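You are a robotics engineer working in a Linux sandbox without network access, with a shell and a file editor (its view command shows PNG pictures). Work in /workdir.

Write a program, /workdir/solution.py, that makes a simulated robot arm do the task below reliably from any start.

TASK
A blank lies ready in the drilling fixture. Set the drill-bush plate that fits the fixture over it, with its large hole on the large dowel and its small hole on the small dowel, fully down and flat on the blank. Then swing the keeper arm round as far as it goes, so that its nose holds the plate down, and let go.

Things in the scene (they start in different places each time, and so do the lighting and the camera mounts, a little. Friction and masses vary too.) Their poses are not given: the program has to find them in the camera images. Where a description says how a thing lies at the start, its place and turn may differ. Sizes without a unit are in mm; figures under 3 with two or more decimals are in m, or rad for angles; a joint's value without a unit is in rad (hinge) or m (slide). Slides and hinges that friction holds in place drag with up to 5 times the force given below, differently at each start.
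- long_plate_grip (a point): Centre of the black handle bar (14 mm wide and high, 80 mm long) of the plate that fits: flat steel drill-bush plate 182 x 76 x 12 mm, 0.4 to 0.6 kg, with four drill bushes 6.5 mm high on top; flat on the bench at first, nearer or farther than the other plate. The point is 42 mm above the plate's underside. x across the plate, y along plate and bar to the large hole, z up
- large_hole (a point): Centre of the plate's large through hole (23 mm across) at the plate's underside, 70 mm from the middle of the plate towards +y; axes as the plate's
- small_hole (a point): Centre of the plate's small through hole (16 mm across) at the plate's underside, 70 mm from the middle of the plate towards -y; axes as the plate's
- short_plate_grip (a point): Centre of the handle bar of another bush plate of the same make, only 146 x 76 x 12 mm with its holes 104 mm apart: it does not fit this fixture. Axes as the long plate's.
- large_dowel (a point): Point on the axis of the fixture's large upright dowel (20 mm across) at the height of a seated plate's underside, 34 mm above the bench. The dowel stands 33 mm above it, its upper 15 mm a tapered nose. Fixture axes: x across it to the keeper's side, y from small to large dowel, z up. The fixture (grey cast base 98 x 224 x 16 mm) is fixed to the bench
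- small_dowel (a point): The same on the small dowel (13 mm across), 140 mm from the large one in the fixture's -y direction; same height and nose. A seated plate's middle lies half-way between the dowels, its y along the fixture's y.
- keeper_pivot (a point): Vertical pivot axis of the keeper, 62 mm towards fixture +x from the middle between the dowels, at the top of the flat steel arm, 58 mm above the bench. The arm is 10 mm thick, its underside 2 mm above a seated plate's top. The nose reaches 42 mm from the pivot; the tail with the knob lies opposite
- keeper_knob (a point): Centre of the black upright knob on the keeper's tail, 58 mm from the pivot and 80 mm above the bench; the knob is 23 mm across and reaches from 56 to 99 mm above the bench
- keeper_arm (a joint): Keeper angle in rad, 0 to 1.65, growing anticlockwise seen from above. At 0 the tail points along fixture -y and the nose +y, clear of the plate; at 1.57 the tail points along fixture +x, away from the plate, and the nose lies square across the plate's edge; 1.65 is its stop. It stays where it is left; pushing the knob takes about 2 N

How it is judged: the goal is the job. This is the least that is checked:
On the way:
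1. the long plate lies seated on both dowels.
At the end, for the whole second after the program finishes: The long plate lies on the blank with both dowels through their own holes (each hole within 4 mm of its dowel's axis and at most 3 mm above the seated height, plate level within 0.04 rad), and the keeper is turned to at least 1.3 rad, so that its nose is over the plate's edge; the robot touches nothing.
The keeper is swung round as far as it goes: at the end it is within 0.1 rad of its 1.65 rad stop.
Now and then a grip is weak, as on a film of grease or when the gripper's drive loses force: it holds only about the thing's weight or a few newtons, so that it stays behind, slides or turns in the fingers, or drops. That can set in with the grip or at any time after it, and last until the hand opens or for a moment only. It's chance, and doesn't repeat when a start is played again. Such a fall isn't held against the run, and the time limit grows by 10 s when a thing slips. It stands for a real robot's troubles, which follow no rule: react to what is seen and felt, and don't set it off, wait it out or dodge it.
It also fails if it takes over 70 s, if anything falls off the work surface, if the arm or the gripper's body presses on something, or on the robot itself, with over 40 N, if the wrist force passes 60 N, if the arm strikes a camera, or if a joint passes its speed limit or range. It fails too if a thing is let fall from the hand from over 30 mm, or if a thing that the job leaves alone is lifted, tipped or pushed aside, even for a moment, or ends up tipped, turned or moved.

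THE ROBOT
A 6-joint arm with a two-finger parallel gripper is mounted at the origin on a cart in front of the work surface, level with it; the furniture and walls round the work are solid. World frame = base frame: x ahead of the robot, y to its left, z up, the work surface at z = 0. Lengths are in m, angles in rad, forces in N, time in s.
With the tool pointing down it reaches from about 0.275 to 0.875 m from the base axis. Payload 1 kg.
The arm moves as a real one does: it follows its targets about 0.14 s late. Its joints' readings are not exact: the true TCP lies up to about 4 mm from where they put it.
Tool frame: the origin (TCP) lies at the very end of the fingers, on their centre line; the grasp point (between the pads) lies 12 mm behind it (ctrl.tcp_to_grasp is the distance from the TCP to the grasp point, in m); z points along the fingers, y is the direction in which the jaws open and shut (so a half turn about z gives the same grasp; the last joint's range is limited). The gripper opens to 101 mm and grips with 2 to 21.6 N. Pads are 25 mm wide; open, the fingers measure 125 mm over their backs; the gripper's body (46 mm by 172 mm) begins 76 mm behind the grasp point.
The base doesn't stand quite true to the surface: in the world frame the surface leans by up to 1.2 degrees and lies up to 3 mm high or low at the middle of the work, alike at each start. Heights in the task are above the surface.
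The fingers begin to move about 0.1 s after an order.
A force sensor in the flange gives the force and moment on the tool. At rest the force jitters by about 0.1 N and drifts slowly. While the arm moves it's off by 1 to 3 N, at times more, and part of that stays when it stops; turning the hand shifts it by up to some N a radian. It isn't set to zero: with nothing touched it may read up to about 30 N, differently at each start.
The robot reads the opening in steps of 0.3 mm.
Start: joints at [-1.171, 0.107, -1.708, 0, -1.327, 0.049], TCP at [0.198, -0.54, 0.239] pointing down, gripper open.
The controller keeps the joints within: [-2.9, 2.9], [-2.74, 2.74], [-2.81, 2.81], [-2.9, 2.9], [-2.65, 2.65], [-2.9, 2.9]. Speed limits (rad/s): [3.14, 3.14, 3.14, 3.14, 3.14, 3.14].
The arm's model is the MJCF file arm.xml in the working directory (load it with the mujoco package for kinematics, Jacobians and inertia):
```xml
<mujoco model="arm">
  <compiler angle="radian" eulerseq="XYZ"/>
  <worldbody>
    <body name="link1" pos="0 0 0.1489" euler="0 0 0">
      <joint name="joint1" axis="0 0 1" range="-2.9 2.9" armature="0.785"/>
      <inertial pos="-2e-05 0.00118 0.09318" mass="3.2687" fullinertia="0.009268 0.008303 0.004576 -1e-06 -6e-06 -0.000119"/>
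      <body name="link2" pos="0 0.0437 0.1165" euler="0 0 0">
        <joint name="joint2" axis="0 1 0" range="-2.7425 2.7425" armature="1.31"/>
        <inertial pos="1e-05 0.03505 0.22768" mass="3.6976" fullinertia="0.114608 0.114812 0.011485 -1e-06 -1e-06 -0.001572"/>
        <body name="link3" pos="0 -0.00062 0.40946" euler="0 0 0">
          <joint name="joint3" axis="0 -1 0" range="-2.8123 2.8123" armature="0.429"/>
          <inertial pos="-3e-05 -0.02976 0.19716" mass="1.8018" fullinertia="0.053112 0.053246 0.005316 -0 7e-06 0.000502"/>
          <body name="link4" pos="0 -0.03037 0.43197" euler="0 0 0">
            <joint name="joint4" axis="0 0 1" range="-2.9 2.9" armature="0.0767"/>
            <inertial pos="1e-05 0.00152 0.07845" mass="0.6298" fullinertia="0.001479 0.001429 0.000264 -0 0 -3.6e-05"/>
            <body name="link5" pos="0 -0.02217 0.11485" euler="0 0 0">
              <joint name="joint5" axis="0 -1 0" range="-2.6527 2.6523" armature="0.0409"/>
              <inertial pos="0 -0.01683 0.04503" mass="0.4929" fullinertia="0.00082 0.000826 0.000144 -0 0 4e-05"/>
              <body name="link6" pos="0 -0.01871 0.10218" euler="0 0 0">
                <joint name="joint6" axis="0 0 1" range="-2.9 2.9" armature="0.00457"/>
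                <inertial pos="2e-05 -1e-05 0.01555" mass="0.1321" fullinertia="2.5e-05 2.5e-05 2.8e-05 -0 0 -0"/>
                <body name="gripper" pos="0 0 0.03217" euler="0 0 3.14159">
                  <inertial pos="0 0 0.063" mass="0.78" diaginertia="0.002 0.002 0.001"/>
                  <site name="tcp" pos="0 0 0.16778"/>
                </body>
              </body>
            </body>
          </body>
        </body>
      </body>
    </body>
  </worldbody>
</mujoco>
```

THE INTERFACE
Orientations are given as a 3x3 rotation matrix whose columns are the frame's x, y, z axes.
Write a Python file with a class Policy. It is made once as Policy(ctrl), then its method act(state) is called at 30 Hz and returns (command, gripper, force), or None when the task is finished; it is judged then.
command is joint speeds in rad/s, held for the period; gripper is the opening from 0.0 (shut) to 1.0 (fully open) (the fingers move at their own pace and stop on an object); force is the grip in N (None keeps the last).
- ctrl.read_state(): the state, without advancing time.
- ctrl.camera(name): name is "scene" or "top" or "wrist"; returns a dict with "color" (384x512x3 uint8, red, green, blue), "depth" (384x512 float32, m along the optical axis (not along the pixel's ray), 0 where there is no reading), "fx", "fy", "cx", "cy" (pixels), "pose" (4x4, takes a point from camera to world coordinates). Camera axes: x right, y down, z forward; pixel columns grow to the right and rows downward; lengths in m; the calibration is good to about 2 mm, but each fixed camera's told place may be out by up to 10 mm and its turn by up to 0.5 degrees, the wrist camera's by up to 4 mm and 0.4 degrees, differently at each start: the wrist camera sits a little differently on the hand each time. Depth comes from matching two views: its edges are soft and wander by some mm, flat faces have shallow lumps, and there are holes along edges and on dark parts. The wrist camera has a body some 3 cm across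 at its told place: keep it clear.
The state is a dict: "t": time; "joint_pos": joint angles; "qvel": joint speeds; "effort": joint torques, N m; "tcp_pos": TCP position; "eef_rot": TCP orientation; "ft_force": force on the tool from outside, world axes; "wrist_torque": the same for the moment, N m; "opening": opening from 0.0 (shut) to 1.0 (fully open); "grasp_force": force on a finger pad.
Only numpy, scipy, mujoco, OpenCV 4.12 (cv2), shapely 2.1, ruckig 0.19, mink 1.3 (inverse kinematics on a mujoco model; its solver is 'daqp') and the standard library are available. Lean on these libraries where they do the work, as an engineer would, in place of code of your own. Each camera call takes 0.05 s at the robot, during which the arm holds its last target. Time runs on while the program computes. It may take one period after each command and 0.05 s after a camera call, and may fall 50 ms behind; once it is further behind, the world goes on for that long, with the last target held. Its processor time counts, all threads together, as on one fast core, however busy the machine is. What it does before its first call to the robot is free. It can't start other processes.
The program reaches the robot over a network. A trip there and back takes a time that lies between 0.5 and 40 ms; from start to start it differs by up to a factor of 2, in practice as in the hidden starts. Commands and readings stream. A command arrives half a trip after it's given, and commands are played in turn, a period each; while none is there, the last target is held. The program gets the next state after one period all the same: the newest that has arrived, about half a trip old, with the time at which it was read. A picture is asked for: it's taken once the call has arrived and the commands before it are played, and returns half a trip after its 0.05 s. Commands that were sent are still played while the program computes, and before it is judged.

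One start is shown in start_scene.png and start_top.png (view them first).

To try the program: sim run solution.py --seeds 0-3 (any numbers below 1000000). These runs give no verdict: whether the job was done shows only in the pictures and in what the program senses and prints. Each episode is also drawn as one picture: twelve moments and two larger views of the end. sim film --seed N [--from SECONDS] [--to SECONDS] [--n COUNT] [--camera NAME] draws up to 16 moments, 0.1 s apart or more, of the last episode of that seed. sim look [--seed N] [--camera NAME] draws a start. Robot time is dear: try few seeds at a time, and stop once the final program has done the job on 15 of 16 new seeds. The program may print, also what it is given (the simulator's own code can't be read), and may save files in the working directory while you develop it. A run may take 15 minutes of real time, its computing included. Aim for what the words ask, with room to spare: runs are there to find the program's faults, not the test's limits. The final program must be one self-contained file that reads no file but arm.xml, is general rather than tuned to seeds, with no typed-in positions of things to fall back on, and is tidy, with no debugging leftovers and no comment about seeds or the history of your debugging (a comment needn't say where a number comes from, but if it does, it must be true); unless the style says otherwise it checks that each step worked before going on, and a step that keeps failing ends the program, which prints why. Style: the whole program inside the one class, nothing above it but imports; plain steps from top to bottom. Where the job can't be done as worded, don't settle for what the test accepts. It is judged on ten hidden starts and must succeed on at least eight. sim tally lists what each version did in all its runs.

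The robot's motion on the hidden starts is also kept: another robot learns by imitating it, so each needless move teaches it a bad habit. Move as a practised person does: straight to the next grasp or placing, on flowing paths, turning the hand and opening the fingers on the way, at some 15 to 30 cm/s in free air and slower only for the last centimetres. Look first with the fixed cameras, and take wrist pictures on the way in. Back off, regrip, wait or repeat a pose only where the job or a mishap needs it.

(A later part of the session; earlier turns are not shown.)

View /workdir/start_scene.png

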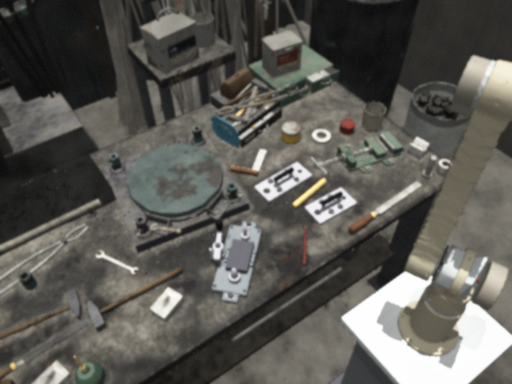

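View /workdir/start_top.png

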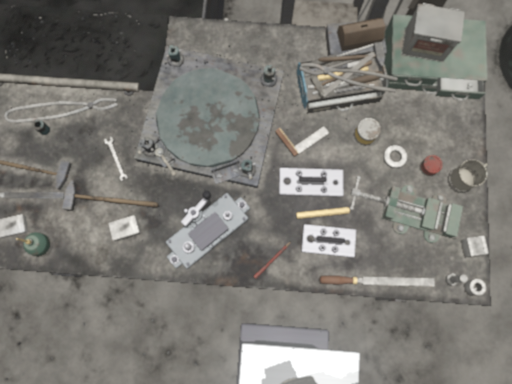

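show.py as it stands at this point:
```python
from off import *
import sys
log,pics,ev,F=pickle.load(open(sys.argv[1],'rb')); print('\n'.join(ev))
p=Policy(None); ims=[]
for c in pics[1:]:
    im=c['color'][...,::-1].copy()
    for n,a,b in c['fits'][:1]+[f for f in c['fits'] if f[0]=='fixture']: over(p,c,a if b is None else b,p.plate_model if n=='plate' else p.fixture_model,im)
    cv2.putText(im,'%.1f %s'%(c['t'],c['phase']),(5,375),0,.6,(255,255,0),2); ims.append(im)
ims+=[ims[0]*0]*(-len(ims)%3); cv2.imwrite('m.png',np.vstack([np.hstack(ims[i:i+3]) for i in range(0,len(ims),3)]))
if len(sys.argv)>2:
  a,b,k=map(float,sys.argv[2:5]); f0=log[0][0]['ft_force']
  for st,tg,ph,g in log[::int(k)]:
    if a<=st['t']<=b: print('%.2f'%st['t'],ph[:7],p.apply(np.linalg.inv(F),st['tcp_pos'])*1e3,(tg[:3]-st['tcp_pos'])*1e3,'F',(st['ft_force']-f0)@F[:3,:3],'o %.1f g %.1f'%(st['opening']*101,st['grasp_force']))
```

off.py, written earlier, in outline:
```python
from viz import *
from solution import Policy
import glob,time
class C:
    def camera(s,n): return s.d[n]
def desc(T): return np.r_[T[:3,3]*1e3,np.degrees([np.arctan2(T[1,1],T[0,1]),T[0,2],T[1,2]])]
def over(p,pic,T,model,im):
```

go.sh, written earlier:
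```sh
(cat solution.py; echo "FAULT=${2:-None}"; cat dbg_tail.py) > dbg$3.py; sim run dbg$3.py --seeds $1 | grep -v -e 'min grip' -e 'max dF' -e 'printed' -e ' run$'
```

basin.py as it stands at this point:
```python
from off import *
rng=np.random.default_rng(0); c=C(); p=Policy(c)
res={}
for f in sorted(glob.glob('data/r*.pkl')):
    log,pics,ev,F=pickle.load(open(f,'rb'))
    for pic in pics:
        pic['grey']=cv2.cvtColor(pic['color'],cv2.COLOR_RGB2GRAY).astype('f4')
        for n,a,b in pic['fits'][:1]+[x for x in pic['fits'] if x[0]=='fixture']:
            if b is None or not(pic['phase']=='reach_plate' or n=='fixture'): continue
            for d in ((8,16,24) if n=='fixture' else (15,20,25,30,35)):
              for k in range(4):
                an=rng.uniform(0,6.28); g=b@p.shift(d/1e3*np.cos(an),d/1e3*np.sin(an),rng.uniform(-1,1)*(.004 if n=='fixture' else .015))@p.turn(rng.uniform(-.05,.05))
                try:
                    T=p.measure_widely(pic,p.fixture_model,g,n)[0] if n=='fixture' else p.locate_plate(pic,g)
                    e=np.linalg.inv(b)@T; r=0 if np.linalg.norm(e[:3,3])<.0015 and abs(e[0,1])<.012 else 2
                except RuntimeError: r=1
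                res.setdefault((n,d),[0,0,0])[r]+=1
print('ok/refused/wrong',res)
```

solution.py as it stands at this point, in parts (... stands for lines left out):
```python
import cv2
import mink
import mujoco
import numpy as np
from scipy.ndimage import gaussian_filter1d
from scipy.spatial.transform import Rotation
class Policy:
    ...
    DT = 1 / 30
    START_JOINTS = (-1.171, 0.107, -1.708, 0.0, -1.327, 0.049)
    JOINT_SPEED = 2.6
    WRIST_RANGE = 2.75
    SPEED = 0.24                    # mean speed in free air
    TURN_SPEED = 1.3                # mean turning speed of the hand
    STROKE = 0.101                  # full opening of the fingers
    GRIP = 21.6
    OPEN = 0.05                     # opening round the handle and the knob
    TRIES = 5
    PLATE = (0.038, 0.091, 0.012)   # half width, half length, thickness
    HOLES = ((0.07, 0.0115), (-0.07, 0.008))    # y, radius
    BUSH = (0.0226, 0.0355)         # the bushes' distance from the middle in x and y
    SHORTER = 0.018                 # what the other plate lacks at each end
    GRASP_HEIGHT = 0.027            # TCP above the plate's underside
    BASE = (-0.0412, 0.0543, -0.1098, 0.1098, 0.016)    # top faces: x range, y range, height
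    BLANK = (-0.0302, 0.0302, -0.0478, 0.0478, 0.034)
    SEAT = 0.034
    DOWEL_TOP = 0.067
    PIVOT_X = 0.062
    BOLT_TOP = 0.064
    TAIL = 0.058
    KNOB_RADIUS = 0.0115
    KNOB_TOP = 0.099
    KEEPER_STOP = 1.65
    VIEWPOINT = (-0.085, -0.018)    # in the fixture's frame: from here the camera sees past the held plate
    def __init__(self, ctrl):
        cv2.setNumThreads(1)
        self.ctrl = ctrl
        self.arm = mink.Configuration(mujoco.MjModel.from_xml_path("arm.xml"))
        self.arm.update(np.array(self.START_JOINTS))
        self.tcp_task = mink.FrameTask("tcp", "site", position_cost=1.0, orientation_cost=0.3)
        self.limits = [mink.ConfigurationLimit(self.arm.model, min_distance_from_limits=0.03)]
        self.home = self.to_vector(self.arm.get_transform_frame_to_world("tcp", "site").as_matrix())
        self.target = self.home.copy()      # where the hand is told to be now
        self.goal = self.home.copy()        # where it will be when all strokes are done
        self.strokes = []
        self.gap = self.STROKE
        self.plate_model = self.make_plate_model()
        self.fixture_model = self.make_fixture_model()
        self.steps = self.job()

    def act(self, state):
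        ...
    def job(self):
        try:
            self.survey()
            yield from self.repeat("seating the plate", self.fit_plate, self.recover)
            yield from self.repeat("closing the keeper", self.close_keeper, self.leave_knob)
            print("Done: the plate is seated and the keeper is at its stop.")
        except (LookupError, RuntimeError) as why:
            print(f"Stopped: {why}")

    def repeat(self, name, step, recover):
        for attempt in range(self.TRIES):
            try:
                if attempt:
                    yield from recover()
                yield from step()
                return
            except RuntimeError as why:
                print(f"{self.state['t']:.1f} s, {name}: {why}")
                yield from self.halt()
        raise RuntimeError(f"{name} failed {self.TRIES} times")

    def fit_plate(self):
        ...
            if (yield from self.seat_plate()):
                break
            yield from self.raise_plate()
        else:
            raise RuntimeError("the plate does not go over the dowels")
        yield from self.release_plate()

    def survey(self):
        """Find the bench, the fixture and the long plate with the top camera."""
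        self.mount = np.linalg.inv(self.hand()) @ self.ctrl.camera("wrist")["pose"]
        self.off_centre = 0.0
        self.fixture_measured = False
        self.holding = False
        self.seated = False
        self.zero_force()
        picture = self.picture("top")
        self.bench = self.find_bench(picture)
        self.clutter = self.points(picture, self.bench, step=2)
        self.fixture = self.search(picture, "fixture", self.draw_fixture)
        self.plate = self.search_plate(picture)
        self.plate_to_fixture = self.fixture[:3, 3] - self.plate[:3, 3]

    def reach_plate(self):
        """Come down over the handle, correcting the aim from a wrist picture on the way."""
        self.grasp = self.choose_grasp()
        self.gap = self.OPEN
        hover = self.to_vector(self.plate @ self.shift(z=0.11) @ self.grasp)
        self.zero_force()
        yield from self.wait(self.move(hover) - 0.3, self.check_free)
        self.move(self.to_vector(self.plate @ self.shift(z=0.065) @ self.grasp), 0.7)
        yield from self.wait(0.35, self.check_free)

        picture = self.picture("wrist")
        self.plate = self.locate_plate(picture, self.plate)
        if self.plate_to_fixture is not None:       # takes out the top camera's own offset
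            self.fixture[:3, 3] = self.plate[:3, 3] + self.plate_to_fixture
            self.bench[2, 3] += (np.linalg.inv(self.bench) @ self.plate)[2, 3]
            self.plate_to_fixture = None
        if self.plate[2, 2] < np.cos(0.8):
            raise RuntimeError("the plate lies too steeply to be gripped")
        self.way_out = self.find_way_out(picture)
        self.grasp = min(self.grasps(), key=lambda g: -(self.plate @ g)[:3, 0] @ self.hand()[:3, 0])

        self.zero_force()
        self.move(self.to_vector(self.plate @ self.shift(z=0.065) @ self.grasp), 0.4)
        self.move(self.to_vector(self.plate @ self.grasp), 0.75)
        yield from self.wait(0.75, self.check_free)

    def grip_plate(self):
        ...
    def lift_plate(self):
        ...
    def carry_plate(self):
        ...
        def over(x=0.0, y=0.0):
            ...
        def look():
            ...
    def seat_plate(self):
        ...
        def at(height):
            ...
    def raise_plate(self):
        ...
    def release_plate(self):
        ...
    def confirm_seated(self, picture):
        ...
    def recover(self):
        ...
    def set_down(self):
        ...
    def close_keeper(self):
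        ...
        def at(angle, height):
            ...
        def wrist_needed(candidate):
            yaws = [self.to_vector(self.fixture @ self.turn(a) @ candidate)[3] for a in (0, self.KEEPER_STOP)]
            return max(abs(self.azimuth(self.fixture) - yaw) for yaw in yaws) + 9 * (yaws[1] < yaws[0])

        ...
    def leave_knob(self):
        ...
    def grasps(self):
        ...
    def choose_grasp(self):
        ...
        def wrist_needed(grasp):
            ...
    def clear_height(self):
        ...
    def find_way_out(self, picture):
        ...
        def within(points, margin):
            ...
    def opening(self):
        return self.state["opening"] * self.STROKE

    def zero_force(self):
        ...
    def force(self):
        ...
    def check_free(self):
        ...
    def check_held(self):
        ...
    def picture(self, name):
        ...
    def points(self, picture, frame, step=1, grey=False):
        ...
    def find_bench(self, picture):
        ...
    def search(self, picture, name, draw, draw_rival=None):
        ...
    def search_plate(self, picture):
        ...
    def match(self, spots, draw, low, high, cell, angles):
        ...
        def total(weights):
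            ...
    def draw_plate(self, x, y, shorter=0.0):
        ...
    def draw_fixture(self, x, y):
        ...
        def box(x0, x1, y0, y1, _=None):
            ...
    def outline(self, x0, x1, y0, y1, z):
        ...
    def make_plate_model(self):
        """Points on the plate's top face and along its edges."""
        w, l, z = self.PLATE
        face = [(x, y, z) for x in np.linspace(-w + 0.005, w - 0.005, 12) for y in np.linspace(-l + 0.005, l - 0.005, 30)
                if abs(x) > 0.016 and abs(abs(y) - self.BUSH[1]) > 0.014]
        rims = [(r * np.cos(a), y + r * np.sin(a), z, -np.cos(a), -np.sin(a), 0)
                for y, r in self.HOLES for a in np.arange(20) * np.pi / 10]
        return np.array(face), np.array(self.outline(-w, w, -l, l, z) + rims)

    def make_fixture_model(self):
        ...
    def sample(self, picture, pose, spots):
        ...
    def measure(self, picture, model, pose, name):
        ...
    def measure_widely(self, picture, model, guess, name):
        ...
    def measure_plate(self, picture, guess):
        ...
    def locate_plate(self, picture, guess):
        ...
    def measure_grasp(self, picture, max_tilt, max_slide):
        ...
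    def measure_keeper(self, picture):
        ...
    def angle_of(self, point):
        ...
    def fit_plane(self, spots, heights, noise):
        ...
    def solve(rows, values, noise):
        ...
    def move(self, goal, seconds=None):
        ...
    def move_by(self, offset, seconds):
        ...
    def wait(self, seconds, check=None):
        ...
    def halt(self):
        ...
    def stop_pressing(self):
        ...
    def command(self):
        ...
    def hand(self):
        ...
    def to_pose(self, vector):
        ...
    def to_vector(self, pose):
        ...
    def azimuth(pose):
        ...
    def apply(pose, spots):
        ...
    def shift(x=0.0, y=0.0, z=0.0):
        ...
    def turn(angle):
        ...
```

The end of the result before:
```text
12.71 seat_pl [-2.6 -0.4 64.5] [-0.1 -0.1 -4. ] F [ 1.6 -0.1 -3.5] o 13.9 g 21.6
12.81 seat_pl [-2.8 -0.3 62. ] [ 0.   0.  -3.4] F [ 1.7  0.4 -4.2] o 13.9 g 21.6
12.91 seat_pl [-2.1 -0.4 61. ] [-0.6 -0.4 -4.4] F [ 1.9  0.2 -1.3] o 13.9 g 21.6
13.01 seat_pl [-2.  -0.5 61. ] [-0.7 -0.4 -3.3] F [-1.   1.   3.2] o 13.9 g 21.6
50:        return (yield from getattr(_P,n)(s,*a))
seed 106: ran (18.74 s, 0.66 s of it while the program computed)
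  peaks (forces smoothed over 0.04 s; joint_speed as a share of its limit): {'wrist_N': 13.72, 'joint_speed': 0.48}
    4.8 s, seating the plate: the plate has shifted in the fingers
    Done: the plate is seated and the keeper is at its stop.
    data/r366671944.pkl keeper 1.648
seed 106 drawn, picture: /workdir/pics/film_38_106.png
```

```bash
cd /workdir; sh go.sh 107 "('bias',(.008,.003))"; sh go.sh 104 "('bias',(-.003,.002))"; sh go.sh 105 "('carry_plate',1.77,9,2)" | tee o.txt; python show.py $(grep -o 'data/r[0-9]*.pkl' o.txt)
```

View /workdir/m.png

```text
seed 107: ran (16.43 s, 0.46 s of it while the program computed)
  peaks (forces smoothed over 0.04 s; joint_speed as a share of its limit): {'wrist_N': 13.2, 'joint_speed': 0.5}
    7.6 s: the plate stopped on top of the dowels
    Done: the plate is seated and the keeper is at its stop.
    data/r480113392.pkl keeper 1.654
seed 107 drawn, picture: /workdir/pics/film_39_107.png
seed 104: ran (13.92 s, 0.46 s of it while the program computed)
  peaks (forces smoothed over 0.04 s; joint_speed as a share of its limit): {'wrist_N': 15.14, 'joint_speed': 0.6}
    Done: the plate is seated and the keeper is at its stop.
    data/r503516822.pkl keeper 1.638
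seed 104 drawn, picture: /workdir/pics/film_40_104.png
seed 105: ran (14.11 s, 0.68 s of it while the program computed)
  peaks (forces smoothed over 0.04 s; joint_speed as a share of its limit): {'wrist_N': 10.74, 'joint_speed': 0.48}
    7.7 s, seating the plate: the plate slipped out of the fingers
    Done: the plate is seated and the keeper is at its stop.
    data/r529763618.pkl keeper 1.634
seed 105 drawn, picture: /workdir/pics/film_41_105.png
0.00 > reach_plate
3.58 plate [605.9  13.7  -3.6  87.4  -0.1   0.6] moved [-13.8 -14.2  -3.9  -0.6   0.4   0.4] 182
3.58 plate [605.8  13.2  -3.6 -92.7  -0.2   0.6] moved [ 0.2  0.5  0.  -0.2  0.1  0. ] 158
3.58 way out [0. 0. 0.]
4.37 > grip_plate
4.87 > lift_plate
5.43 plate [602.   13.2  25.8  87.7  -0.1   0.6] moved [-3.4 -0.5 -0.4  0.2 -0.1 -0. ] 111
5.43 grasp [  3.4   0.5  27.3 179.8  -0.1  -0. ] off 3.5
5.43 > carry_plate
7.08 plate [383.4 319.   77.5 129.2  -0.5   0.1] moved [ 0.1  0.  -0.  -0.  -0.  -0. ] 98
7.08 grasp [  3.4   0.5  27.4 179.8  -0.1  -0.1] off 3.4
7.08 fixture [430.1 380.5  -8.  130.3  -0.2   0.7] moved [-2.4 -4.7 -1.3  0.3  0.5  0.1] 101
7.43 > seat_plate
7.73 > recover
8.70 plate [430.8 380.7  25.4 130.4  -0.1   0.7] moved [ 0.2  0.1 32.1  0.4  0.5  0.1] 133
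8.70 plate [430.7 380.6  25.4 -49.9  -0.2   0.7] moved [ 0.1 -0.   0.  -0.2  0.  -0. ] 131
8.70 keeper 0.026
8.70 > close_keeper
11.89 > leave_knob
12.76 keeper 1.634
```

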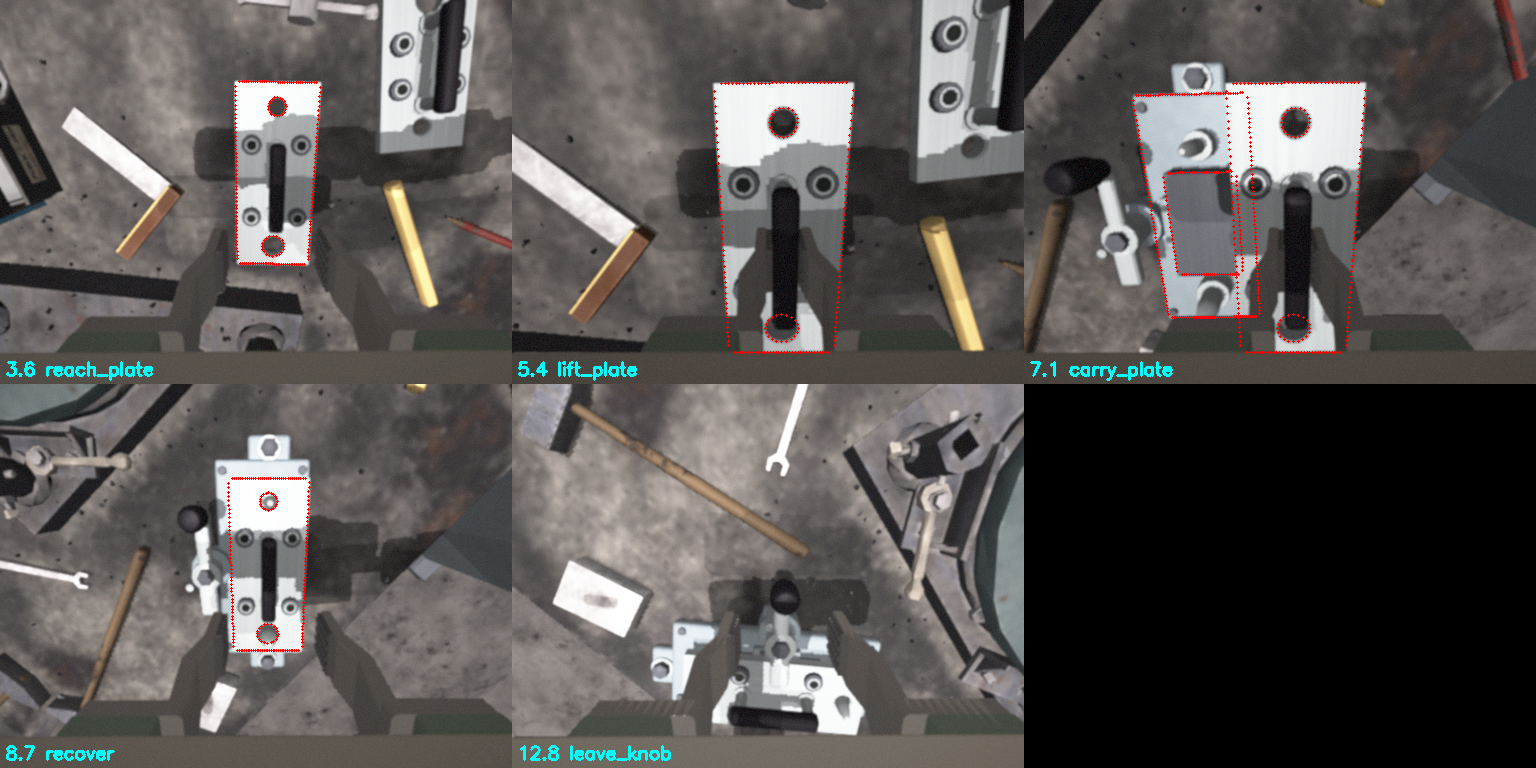

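```bash
cd /workdir; python show.py data/r43493986.pkl | sed -n 9,16p; sh go.sh 105 "('carry_plate',1.66,9,2,1e-9)" | tee o.txt; python show.py $(grep -o 'data/r[0-9]*.pkl' o.txt)
```

View /workdir/m.png

```text
5.72 > carry_plate
6.54 > recover
7.51 plate [538.8  74.9  -3.7 110.8  -0.1   0.5] moved [ 0.1 -0.2 -0.3  0.8  0.1  0.1] 178
7.51 plate [538.7  74.9  -3.7 -69.2  -0.1   0.5] moved [ 0.1 -0.1  0.  -0.  -0.  -0. ] 154
7.51 > reach_plate
8.42 plate [538.8  74.5  -3.7 110.9  -0.2   0.5] moved [-0.1 -0.3  0.   0.  -0.1  0.1] 184
8.42 plate [538.8  74.3  -3.7 -69.2  -0.2   0.5] moved [ 0.1  0.2 -0.  -0.1 -0.1 -0. ] 148
8.42 way out [0. 0. 0.]
seed 105: ran (19.21 s, 0.64 s of it while the program computed)
  peaks (forces smoothed over 0.04 s; joint_speed as a share of its limit): {'wrist_N': 10.01, 'joint_speed': 0.48}
    7.4 s, seating the plate: the plate slipped out of the fingers
    Done: the plate is seated and the keeper is at its stop.
    data/r579220569.pkl keeper 1.652
seed 105 drawn, picture: /workdir/pics/film_42_105.png
0.00 > reach_plate
3.54 plate [605.9  13.9  -3.6  87.2  -0.2   0.7] moved [-13.9 -14.   -3.9  -0.8   0.3   0.4] 181
3.54 plate [606.   13.8  -3.6 -92.6  -0.2   0.7] moved [-0.1  0.1 -0.   0.2  0.   0. ] 158
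3.54 way out [0. 0. 0.]
4.33 > grip_plate
4.83 > lift_plate
5.40 plate [601.9  13.2  25.6  87.4   0.    0.7] moved [-3.4 -0.8 -0.5  0.2  0.1  0.1] 110
5.40 grasp [  3.3   0.7  27.5 179.8   0.1   0.1] off 3.3
5.40 > carry_plate
7.05 plate [383.4 319.1  77.6 129.3  -0.5  -0.1] moved [ 0.1 -0.   0.   0.1 -0.1 -0.1] 99
7.05 grasp [  3.3   0.8  27.5 179.7   0.   -0.1] off 3.3
7.05 fixture [429.8 380.8  -8.1 130.3  -0.2   0.7] moved [-2.6 -4.4 -1.4  0.3  0.5  0.2] 102
7.40 > recover
8.37 plate [358.2 309.8  -7.9 127.6  -0.2   0.6] moved [ 2.1 -0.9 -0.9 -0.4  0.4  0.1] 98
8.37 plate [358.2 309.8  -7.9 -52.4  -0.2   0.6] moved [ 0. -0. -0.  0. -0. -0.] 82
8.37 > reach_plate
9.25 plate [358.  310.2  -7.4 127.8  -0.2   0.6] moved [ 0.1  0.4  0.4  0.2 -0.  -0. ] 172
9.25 plate [358.  309.9  -7.4 -52.4  -0.2   0.6] moved [ 0.2  0.2  0.  -0.2  0.  -0. ] 144
9.25 way out [0. 0. 0.]
10.03 > grip_plate
10.53 > lift_plate
11.10 plate [355.2 307.   26.6 128.1  -0.2   0.7] moved [-3.4 -0.5 -0.6  0.3  0.   0. ] 109
11.10 grasp [  3.3   0.5  27.6 179.7   0.    0. ] off 3.3
11.10 > carry_plate
11.55 plate [390.  341.5  87.3 128.9  -0.3   0.6] moved [-0.1 -0.1  0.1 -0.1  0.  -0. ] 97
11.55 grasp [  3.4   0.5  27.5 179.9   0.1   0. ] off 3.4
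11.91 > seat_plate
13.51 > release_plate
13.78 plate [430.2 381.7  25.7 130.4  -0.3   0.6] moved [ 0.7 -0.  -0.2  0.1 -0.1 -0. ] 95
13.78 keeper 0.030
13.78 > close_keeper
16.99 > leave_knob
17.86 keeper 1.652
```

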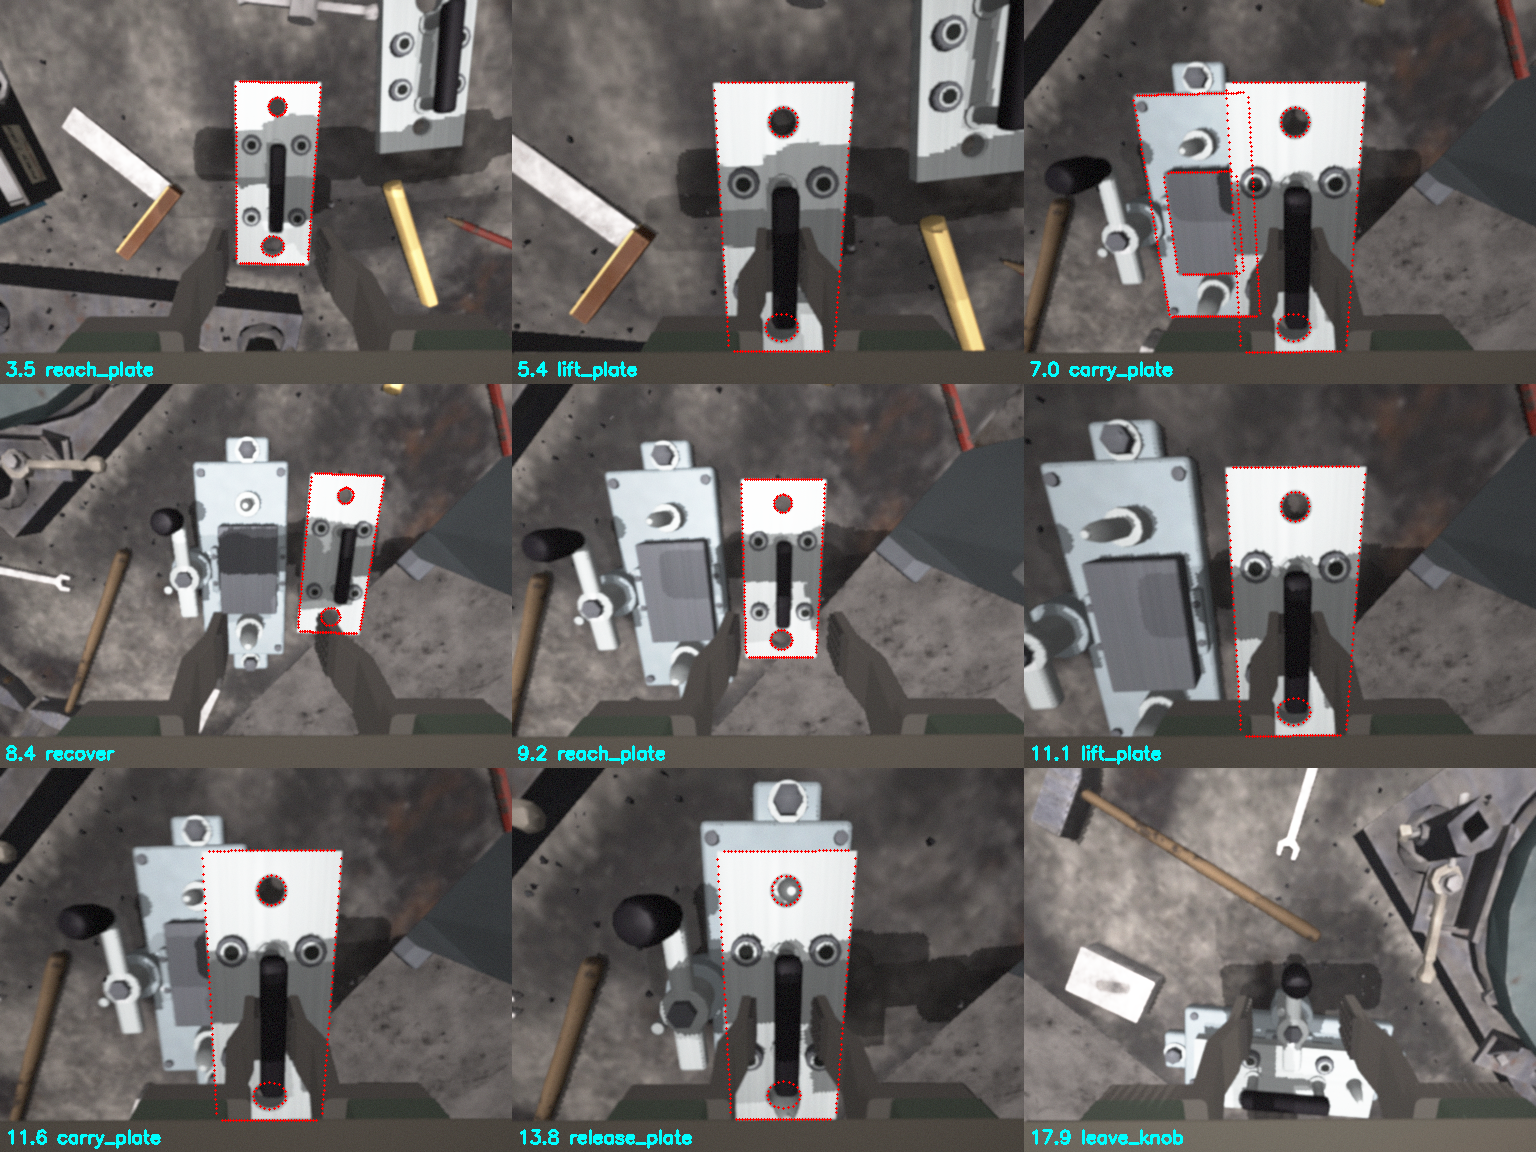

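```bash
cd /workdir; cat > tilt.py <<'E'
from off import *
from scipy.spatial.transform import Rotation as Ro
rng=np.random.default_rng(0); p=Policy(None); res={}
for f in sorted(glob.glob('data/r*.pkl'))[:25]:
    log,pics,ev,F=pickle.load(open(f,'rb'))
    pic=pics[1]; pic['grey']=cv2.cvtColor(pic['color'],cv2.COLOR_RGB2GRAY).astype('f4'); b=p.locate_plate(pic,pic['fits'][0][1])
    for d in (10,20,30):
      for k in range(3):
        an=rng.uniform(0,6.28); D=p.shift(*rng.uniform(-.008,.008,2),-.03); D[:3,:3]=Ro.from_rotvec(np.radians(d)*np.array([np.cos(an),np.sin(an),0])).as_matrix()
        try: e=np.linalg.inv(b)@p.locate_plate(pic,b@D); r=0 if np.linalg.norm(e[:3,3])<.002 and e[1,1]>.999 else 2
        except RuntimeError: r=1
        res.setdefault(d,[0,0,0])[r]+=1
print(res)
E
OMP_NUM_THREADS=1 python tilt.py; sed -n 1,47p solution.py; awk 'length>118{print FILENAME": "FNR": "length}' solution.py
```

```text
{10: [75, 0, 0], 20: [75, 0, 0], 30: [75, 0, 0]}
import cv2
import mink
import mujoco
import numpy as np
from scipy.ndimage import gaussian_filter1d
from scipy.spatial.transform import Rotation


class Policy:
    """Seats the long drill-bush plate on the fixture's dowels and swings the keeper over it.

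    The steps are generators that yield one command per period; a step that fails raises
    RuntimeError and is tried again, while a thing that cannot be found (LookupError) ends the job.
    Poses are 4x4 matrices. The hand's target is a vector (x, y, z, yaw, tilt
    about x, tilt about y), moved by smooth strokes that add up where they overlap.
    """

    DT = 1 / 30
    START_JOINTS = (-1.171, 0.107, -1.708, 0.0, -1.327, 0.049)
    JOINT_SPEED = 2.6
    WRIST_RANGE = 2.75
    SPEED = 0.24                    # mean speed in free air
    TURN_SPEED = 1.3                # mean turning speed of the hand
    STROKE = 0.101                  # full opening of the fingers
    GRIP = 21.6
    OPEN = 0.05                     # opening round the handle and the knob
    TRIES = 5

    PLATE = (0.038, 0.091, 0.012)   # half width, half length, thickness
    HOLES = ((0.07, 0.0115), (-0.07, 0.008))    # y, radius
    BUSH = (0.0226, 0.0355)         # the bushes' distance from the middle in x and y
    SHORTER = 0.018                 # what the other plate lacks at each end
    GRASP_HEIGHT = 0.027            # TCP above the plate's underside
    BASE = (-0.0412, 0.0543, -0.1098, 0.1098, 0.016)    # top faces: x range, y range, height
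    BLANK = (-0.0302, 0.0302, -0.0478, 0.0478, 0.034)
    SEAT = 0.034
    DOWEL_TOP = 0.067
    PIVOT_X = 0.062
    BOLT_TOP = 0.064
    TAIL = 0.058
    KNOB_RADIUS = 0.0115
    KNOB_TOP = 0.099
    KEEPER_STOP = 1.65
    VIEWPOINT = (-0.085, -0.018)    # in the fixture's frame: from here the camera sees past the held plate

    def __init__(self, ctrl):
        cv2.setNumThreads(1)
solution.py: 520: 121
```

```bash
cd /workdir; python - <<'E'
exec(open('ed.py').read())
B('    The steps are generators','    """\n\n    DT','''    The steps are generators that yield one command per period. A step that fails raises
    RuntimeError and is tried again; a thing that cannot be found (LookupError) ends the job.
    Poses are 4x4 matrices. The hand's target is a vector (x, y, z, yaw, tilt about x, tilt
    about y), moved by smooth strokes that add up where they overlap.
''')
R('    STROKE = 0.101                  # full opening of the fingers\n','    FULL_OPENING = 0.101\n')
s=s.replace('self.STROKE','self.FULL_OPENING').replace('fit_plate','place_plate')
i=s.index('    def place_plate'); j=s.index('    def survey'); k=s.index('    def reach_plate')
s=s[:i]+s[j:k]+s[i:j]+s[k:]
R('''    def repeat(self, name, step, recover):
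''','''    def repeat(self, name, step, recover):
        """Run a step until it works, recovering between tries."""
''')
R('''            return max(abs(self.azimuth(self.fixture) - yaw) for yaw in yaws) + 9 * (yaws[1] < yaws[0])
''','''            if yaws[1] < yaws[0]:       # the swing would run through the end of the last joint's range
                return np.inf
            return max(abs(self.azimuth(self.fixture) - yaw) for yaw in yaws)
''')
R('''        face = [(x, y, z) for x in np.linspace(-w + 0.005, w - 0.005, 12) for y in np.linspace(-l + 0.005, l - 0.005, 30)
''','''        face = [(x, y, z) for x in np.linspace(-w + 0.005, w - 0.005, 12)
                for y in np.linspace(-l + 0.005, l - 0.005, 30)
''')
R('''        self.off_centre = 0.0
''','''        self.off_centre = 0.0       # sideways error of the wrist camera's told place, learnt from the handle
''')
R('''            print("Done: the plate is seated and the keeper is at its stop.")''','''            print(f"Done: the plate is seated and the keeper stands at {self.keeper:.2f} rad.")''')
W()
E
sim run solution.py --seeds 5000-5015 | tee final.txt | grep -v -e drawn -e printed
```

```text
seed 5000: ran (13.72 s, 0.47 s of it while the program computed)
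  peaks (forces smoothed over 0.04 s; joint_speed as a share of its limit): {'wrist_N': 14.86, 'joint_speed': 0.53}
    Done: the plate is seated and the keeper stands at 1.65 rad.
seed 5001: ran (14.44 s, 0.45 s of it while the program computed)
  peaks (forces smoothed over 0.04 s; joint_speed as a share of its limit): {'wrist_N': 14.4, 'joint_speed': 0.47}
    Done: the plate is seated and the keeper stands at 1.66 rad.
seed 5002: ran (14.7 s, 0.47 s of it while the program computed)
  peaks (forces smoothed over 0.04 s; joint_speed as a share of its limit): {'wrist_N': 12.27, 'joint_speed': 0.48}
    Done: the plate is seated and the keeper stands at 1.66 rad.
seed 5003: ran (14.9 s, 0.47 s of it while the program computed)
  peaks (forces smoothed over 0.04 s; joint_speed as a share of its limit): {'wrist_N': 12.63, 'joint_speed': 0.52}
    Done: the plate is seated and the keeper stands at 1.66 rad.
seed 5004: ran (14.41 s, 0.45 s of it while the program computed)
  peaks (forces smoothed over 0.04 s; joint_speed as a share of its limit): {'wrist_N': 14.86, 'joint_speed': 0.47}
    Done: the plate is seated and the keeper stands at 1.63 rad.
seed 5005: ran (15.13 s, 0.44 s of it while the program computed)
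  peaks (forces smoothed over 0.04 s; joint_speed as a share of its limit): {'wrist_N': 19.84, 'joint_speed': 0.55}
    Done: the plate is seated and the keeper stands at 1.65 rad.
seed 5006: ran (14.55 s, 0.45 s of it while the program computed)
  peaks (forces smoothed over 0.04 s; joint_speed as a share of its limit): {'wrist_N': 12.27, 'joint_speed': 0.49}
    Done: the plate is seated and the keeper stands at 1.65 rad.
seed 5007: ran (14.37 s, 0.47 s of it while the program computed)
  peaks (forces smoothed over 0.04 s; joint_speed as a share of its limit): {'wrist_N': 14.13, 'joint_speed': 0.63}
    Done: the plate is seated and the keeper stands at 1.64 rad.
seed 5008: ran (13.72 s, 0.43 s of it while the program computed)
  peaks (forces smoothed over 0.04 s; joint_speed as a share of its limit): {'wrist_N': 11.25, 'joint_speed': 0.48}
    Done: the plate is seated and the keeper stands at 1.66 rad.
seed 5009: ran (14.12 s, 0.47 s of it while the program computed)
  peaks (forces smoothed over 0.04 s; joint_speed as a share of its limit): {'wrist_N': 13.06, 'joint_speed': 0.48}
    Done: the plate is seated and the keeper stands at 1.65 rad.
seed 5010: ran (13.46 s, 0.47 s of it while the program computed)
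  peaks (forces smoothed over 0.04 s; joint_speed as a share of its limit): {'wrist_N': 12.11, 'joint_speed': 0.47}
    Done: the plate is seated and the keeper stands at 1.66 rad.
seed 5011: ran (14.78 s, 0.46 s of it while the program computed)
  peaks (forces smoothed over 0.04 s; joint_speed as a share of its limit): {'wrist_N': 14.21, 'joint_speed': 0.48}
    Done: the plate is seated and the keeper stands at 1.65 rad.
seed 5012: ran (13.7 s, 0.41 s of it while the program computed)
  peaks (forces smoothed over 0.04 s; joint_speed as a share of its limit): {'wrist_N': 10.74, 'joint_speed': 0.47}
    Done: the plate is seated and the keeper stands at 1.66 rad.
seed 5013: ran (14.16 s, 0.47 s of it while the program computed)
  peaks (forces smoothed over 0.04 s; joint_speed as a share of its limit): {'wrist_N': 14.14, 'joint_speed': 0.53}
    Done: the plate is seated and the keeper stands at 1.66 rad.
seed 5014: ran (13.12 s, 0.46 s of it while the program computed)
  peaks (forces smoothed over 0.04 s; joint_speed as a share of its limit): {'wrist_N': 9.14, 'joint_speed': 0.46}
    Done: the plate is seated and the keeper stands at 1.65 rad.
seed 5015: ran (14.47 s, 0.47 s of it while the program computed)
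  peaks (forces smoothed over 0.04 s; joint_speed as a share of its limit): {'wrist_N': 14.82, 'joint_speed': 0.52}
    Done: the plate is seated and the keeper stands at 1.65 rad.
16 run
```

```bash
cd /workdir; for s in $(seq 5000 5015); do sim film --seed $s --n 2 --camera top; done | grep -o '/workdir/pics/[^ ]*png' > f2.txt; python -c "
import cv2,numpy as np,re
fs=re.findall(r'/workdir/pics/\S+png',open('final.txt').read())
im=[cv2.imread(f)[675:,:600][170:,80:520] for f in fs]
cv2.imwrite('m.png',np.vstack([np.hstack(im[i:i+4]) for i in range(0,16,4)]))
print([cv2.imread(f.strip()).shape for f in open('f2.txt')][:2])
"; head -1 f2.txt
```

View /workdir/m.png

```text
[(450, 1200, 3), (450, 1200, 3)]
/workdir/pics/part_0_5000.png
```

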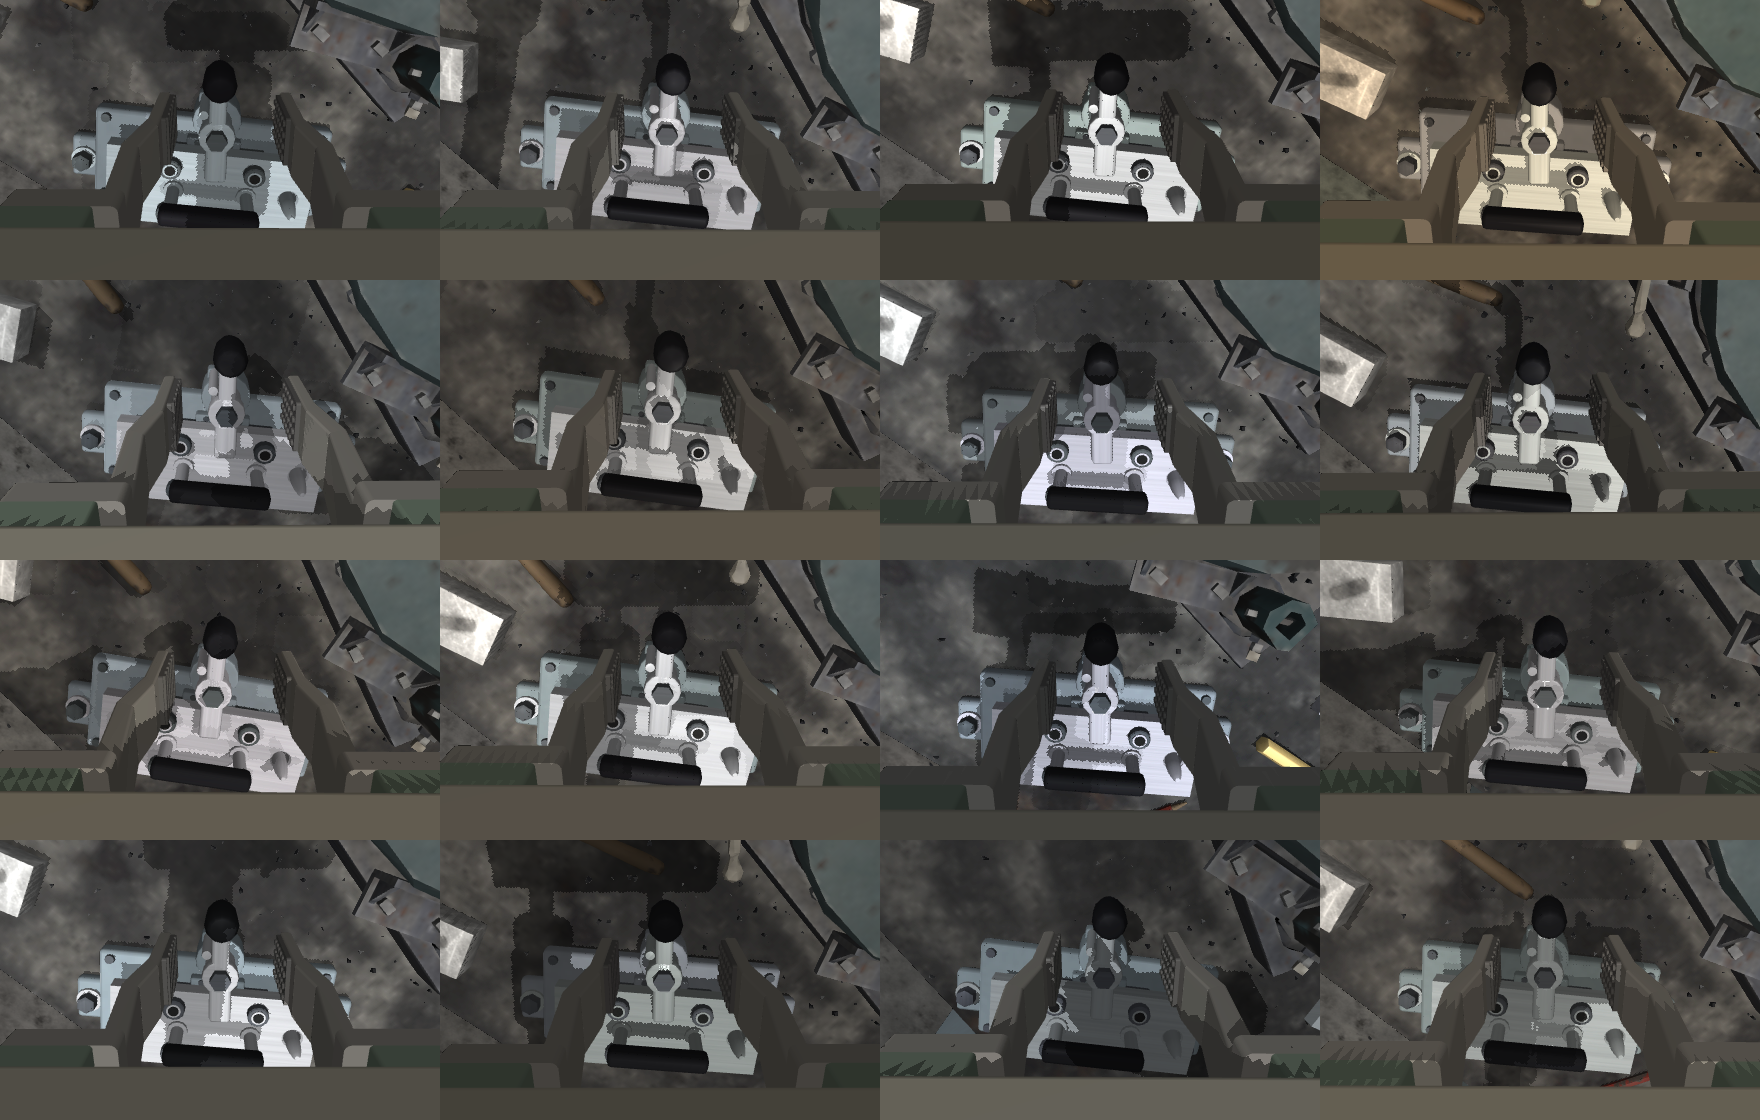

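```bash
cd /workdir; python -c "
import cv2,numpy as np
o=[]
for f in open('f2.txt'):
    i=cv2.imread(f.strip()); a,b=i[:,:600],i[:,600:]
    m=cv2.absdiff(a,b).max(2)>25; r=a.copy(); r[m]=(0.4*r[m]+(0,0,150)).astype('u1'); o.append(r[100:370,120:570])
cv2.imwrite('m.png',np.vstack([np.hstack(o[i:i+4]) for i in range(0,16,4)]))
"; sim tally | tail -8; grep -n -i -e seed -e debug -e pickle -e 'open(' solution.py
```

View /workdir/m.png

```text
version 19, dbg.py: 1 runs, on seeds 107; peak wrist force 10 N, highest fall 0 mm, largest shift of a thing to be left alone 0 mm
version 20, dbg.py: 1 runs, on seeds 104; peak wrist force 10 N, highest fall 0 mm, largest shift of a thing to be left alone 0 mm
version 21, dbg.py: 1 runs, on seeds 106; peak wrist force 14 N, highest fall 0 mm, largest shift of a thing to be left alone 0 mm
version 22, dbg.py: 1 runs, on seeds 107; peak wrist force 13 N, highest fall 0 mm, largest shift of a thing to be left alone 0 mm
version 23, dbg.py: 1 runs, on seeds 104; peak wrist force 15 N, highest fall 0 mm, largest shift of a thing to be left alone 0 mm
version 24, dbg.py: 1 runs, on seeds 105; peak wrist force 11 N, highest fall 13 mm, largest shift of a thing to be left alone 0 mm
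version 25, dbg.py: 1 runs, on seeds 105; peak wrist force 10 N, highest fall 17 mm, largest shift of a thing to be left alone 0 mm
version 26, solution.py as it stands: 16 runs, on seeds 5000-5015; peak wrist force 20 N, highest fall 0 mm, largest shift of a thing to be left alone 0 mm
```

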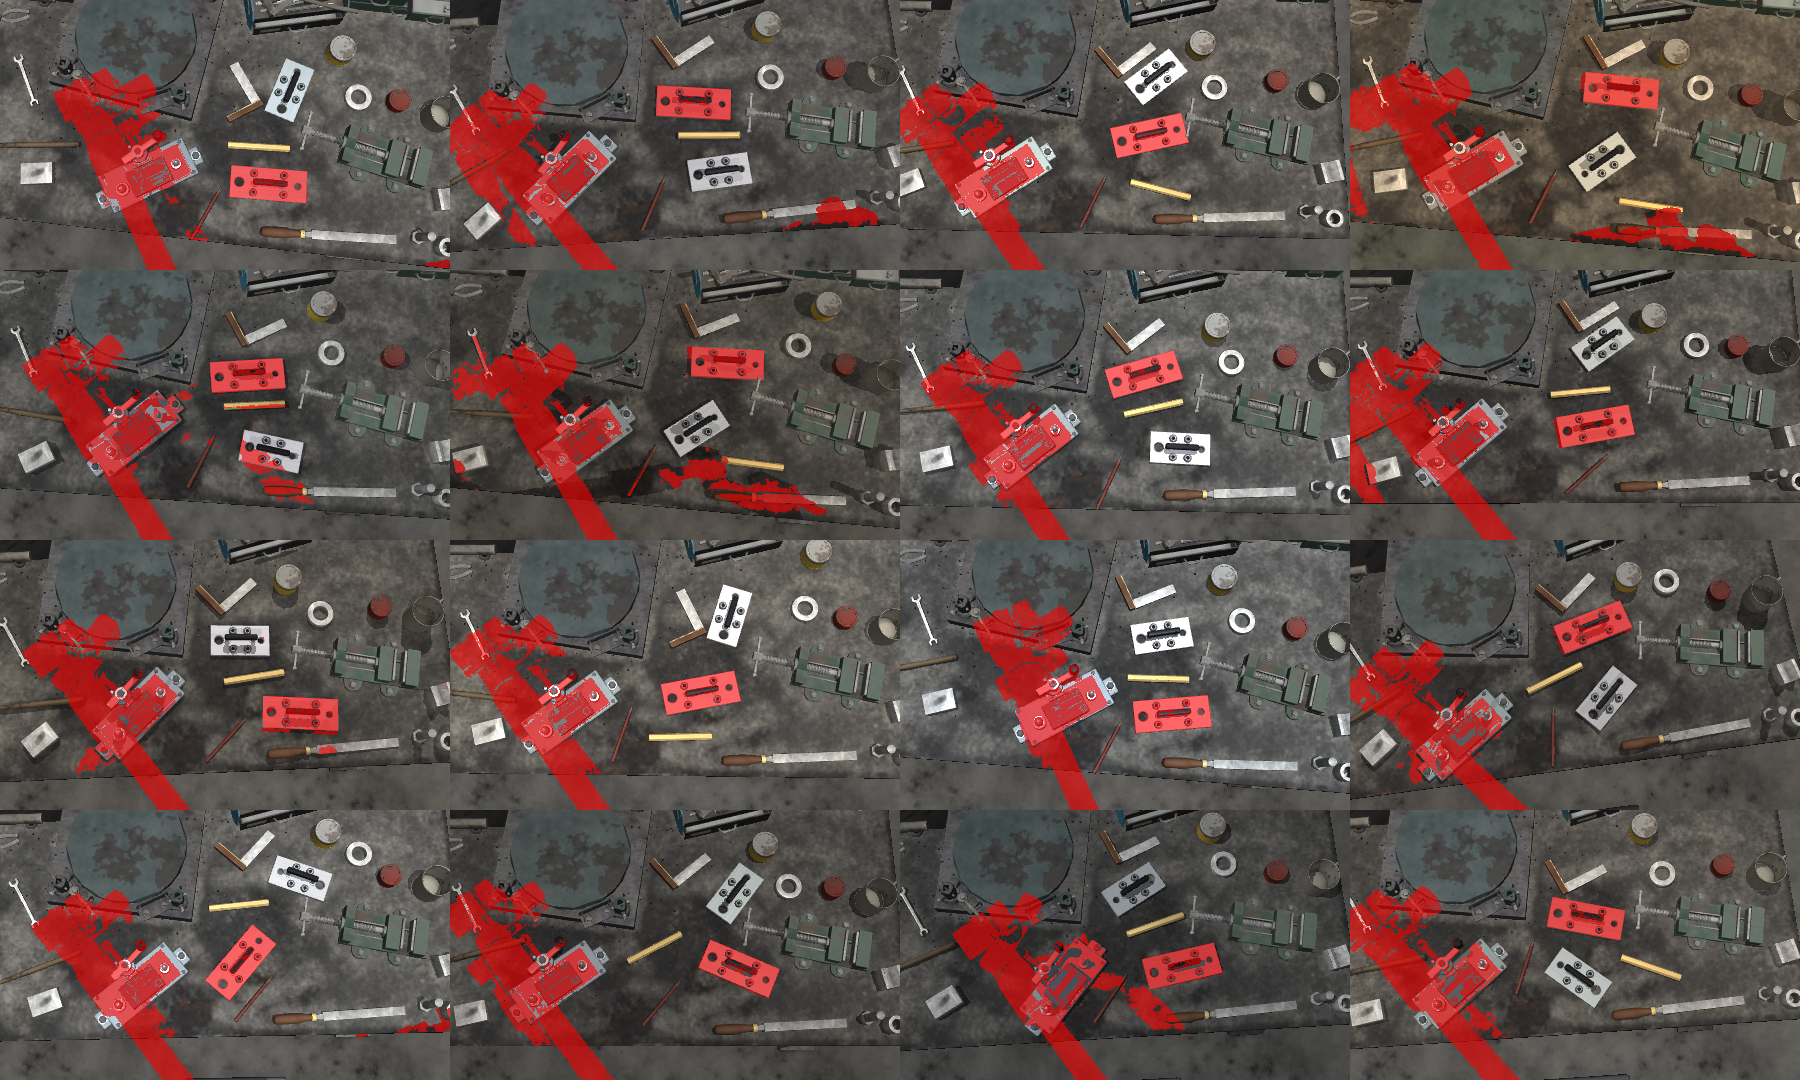

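```bash
cd /workdir; sim tally; mkdir -p dev; mv grab.py viz.py coarse.py ex1.py meas*.py off.py t.py ed.py dbg*.py show.py go.sh basin.py tilt.py *.txt m*.png data dev/; rm -rf __pycache__; ls
```

```text
versions 1-14: 31 runs
version 15, dbg.py: 1 runs, on seeds 101; peak wrist force 24 N, highest fall 0 mm, largest shift of a thing to be left alone 0 mm
version 16, dbg.py: 1 runs, on seeds 105; peak wrist force 11 N, highest fall 10 mm, largest shift of a thing to be left alone 0 mm
version 17, dbg.py: 1 runs, on seeds 1; peak wrist force 8 N, highest fall 40 mm, largest shift of a thing to be left alone 9 mm
version 18, dbg.py: 1 runs, on seeds 106; peak wrist force 8 N, highest fall 0 mm, largest shift of a thing to be left alone 0 mm
version 19, dbg.py: 1 runs, on seeds 107; peak wrist force 10 N, highest fall 0 mm, largest shift of a thing to be left alone 0 mm
version 20, dbg.py: 1 runs, on seeds 104; peak wrist force 10 N, highest fall 0 mm, largest shift of a thing to be left alone 0 mm
version 21, dbg.py: 1 runs, on seeds 106; peak wrist force 14 N, highest fall 0 mm, largest shift of a thing to be left alone 0 mm
version 22, dbg.py: 1 runs, on seeds 107; peak wrist force 13 N, highest fall 0 mm, largest shift of a thing to be left alone 0 mm
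version 23, dbg.py: 1 runs, on seeds 104; peak wrist force 15 N, highest fall 0 mm, largest shift of a thing to be left alone 0 mm
version 24, dbg.py: 1 runs, on seeds 105; peak wrist force 11 N, highest fall 13 mm, largest shift of a thing to be left alone 0 mm
version 25, dbg.py: 1 runs, on seeds 105; peak wrist force 10 N, highest fall 17 mm, largest shift of a thing to be left alone 0 mm
version 26, solution.py as it stands: 16 runs, on seeds 5000-5015; peak wrist force 20 N, highest fall 0 mm, largest shift of a thing to be left alone 0 mm
arm.xml
dev
pics
solution.py
start_scene.png
start_top.png
```

```bash
cd /workdir; sim film --seed 1 --from 6 --to 7.1 --n 4 --camera wrist; sim film --seed 1 --from 7.2 --to 66 --n 6 --camera scene; cd dev; cp ../solution.py ../arm.xml .; python show.py data/r43493986.pkl >/dev/null; python -c "
import cv2; cv2.imwrite('m.png',cv2.imread('m.png')[:768])"; rm solution.py
```

View /workdir/dev/m.png

```text
picture: /workdir/pics/part_16_1.png
picture: /workdir/pics/part_17_1.png
```

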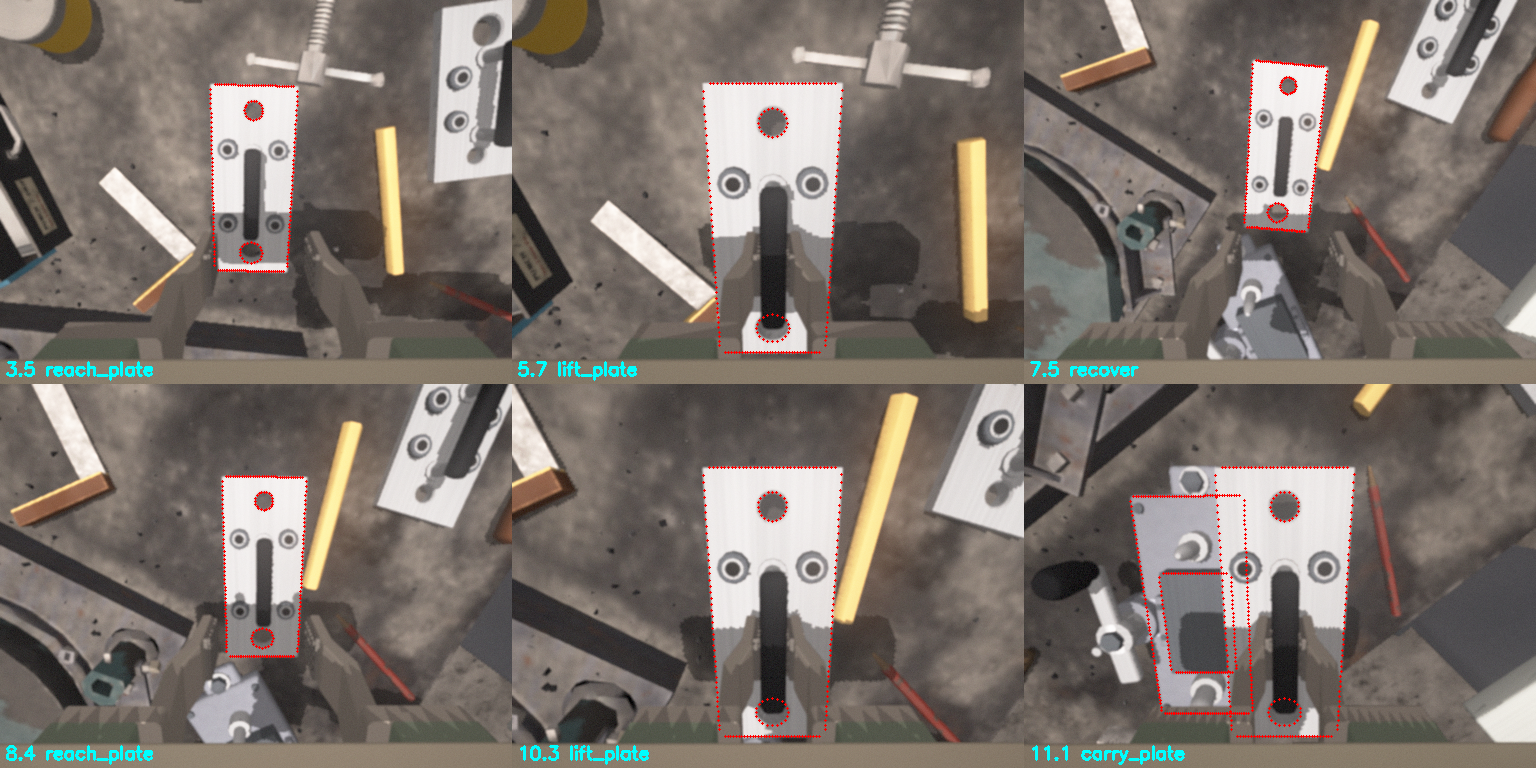

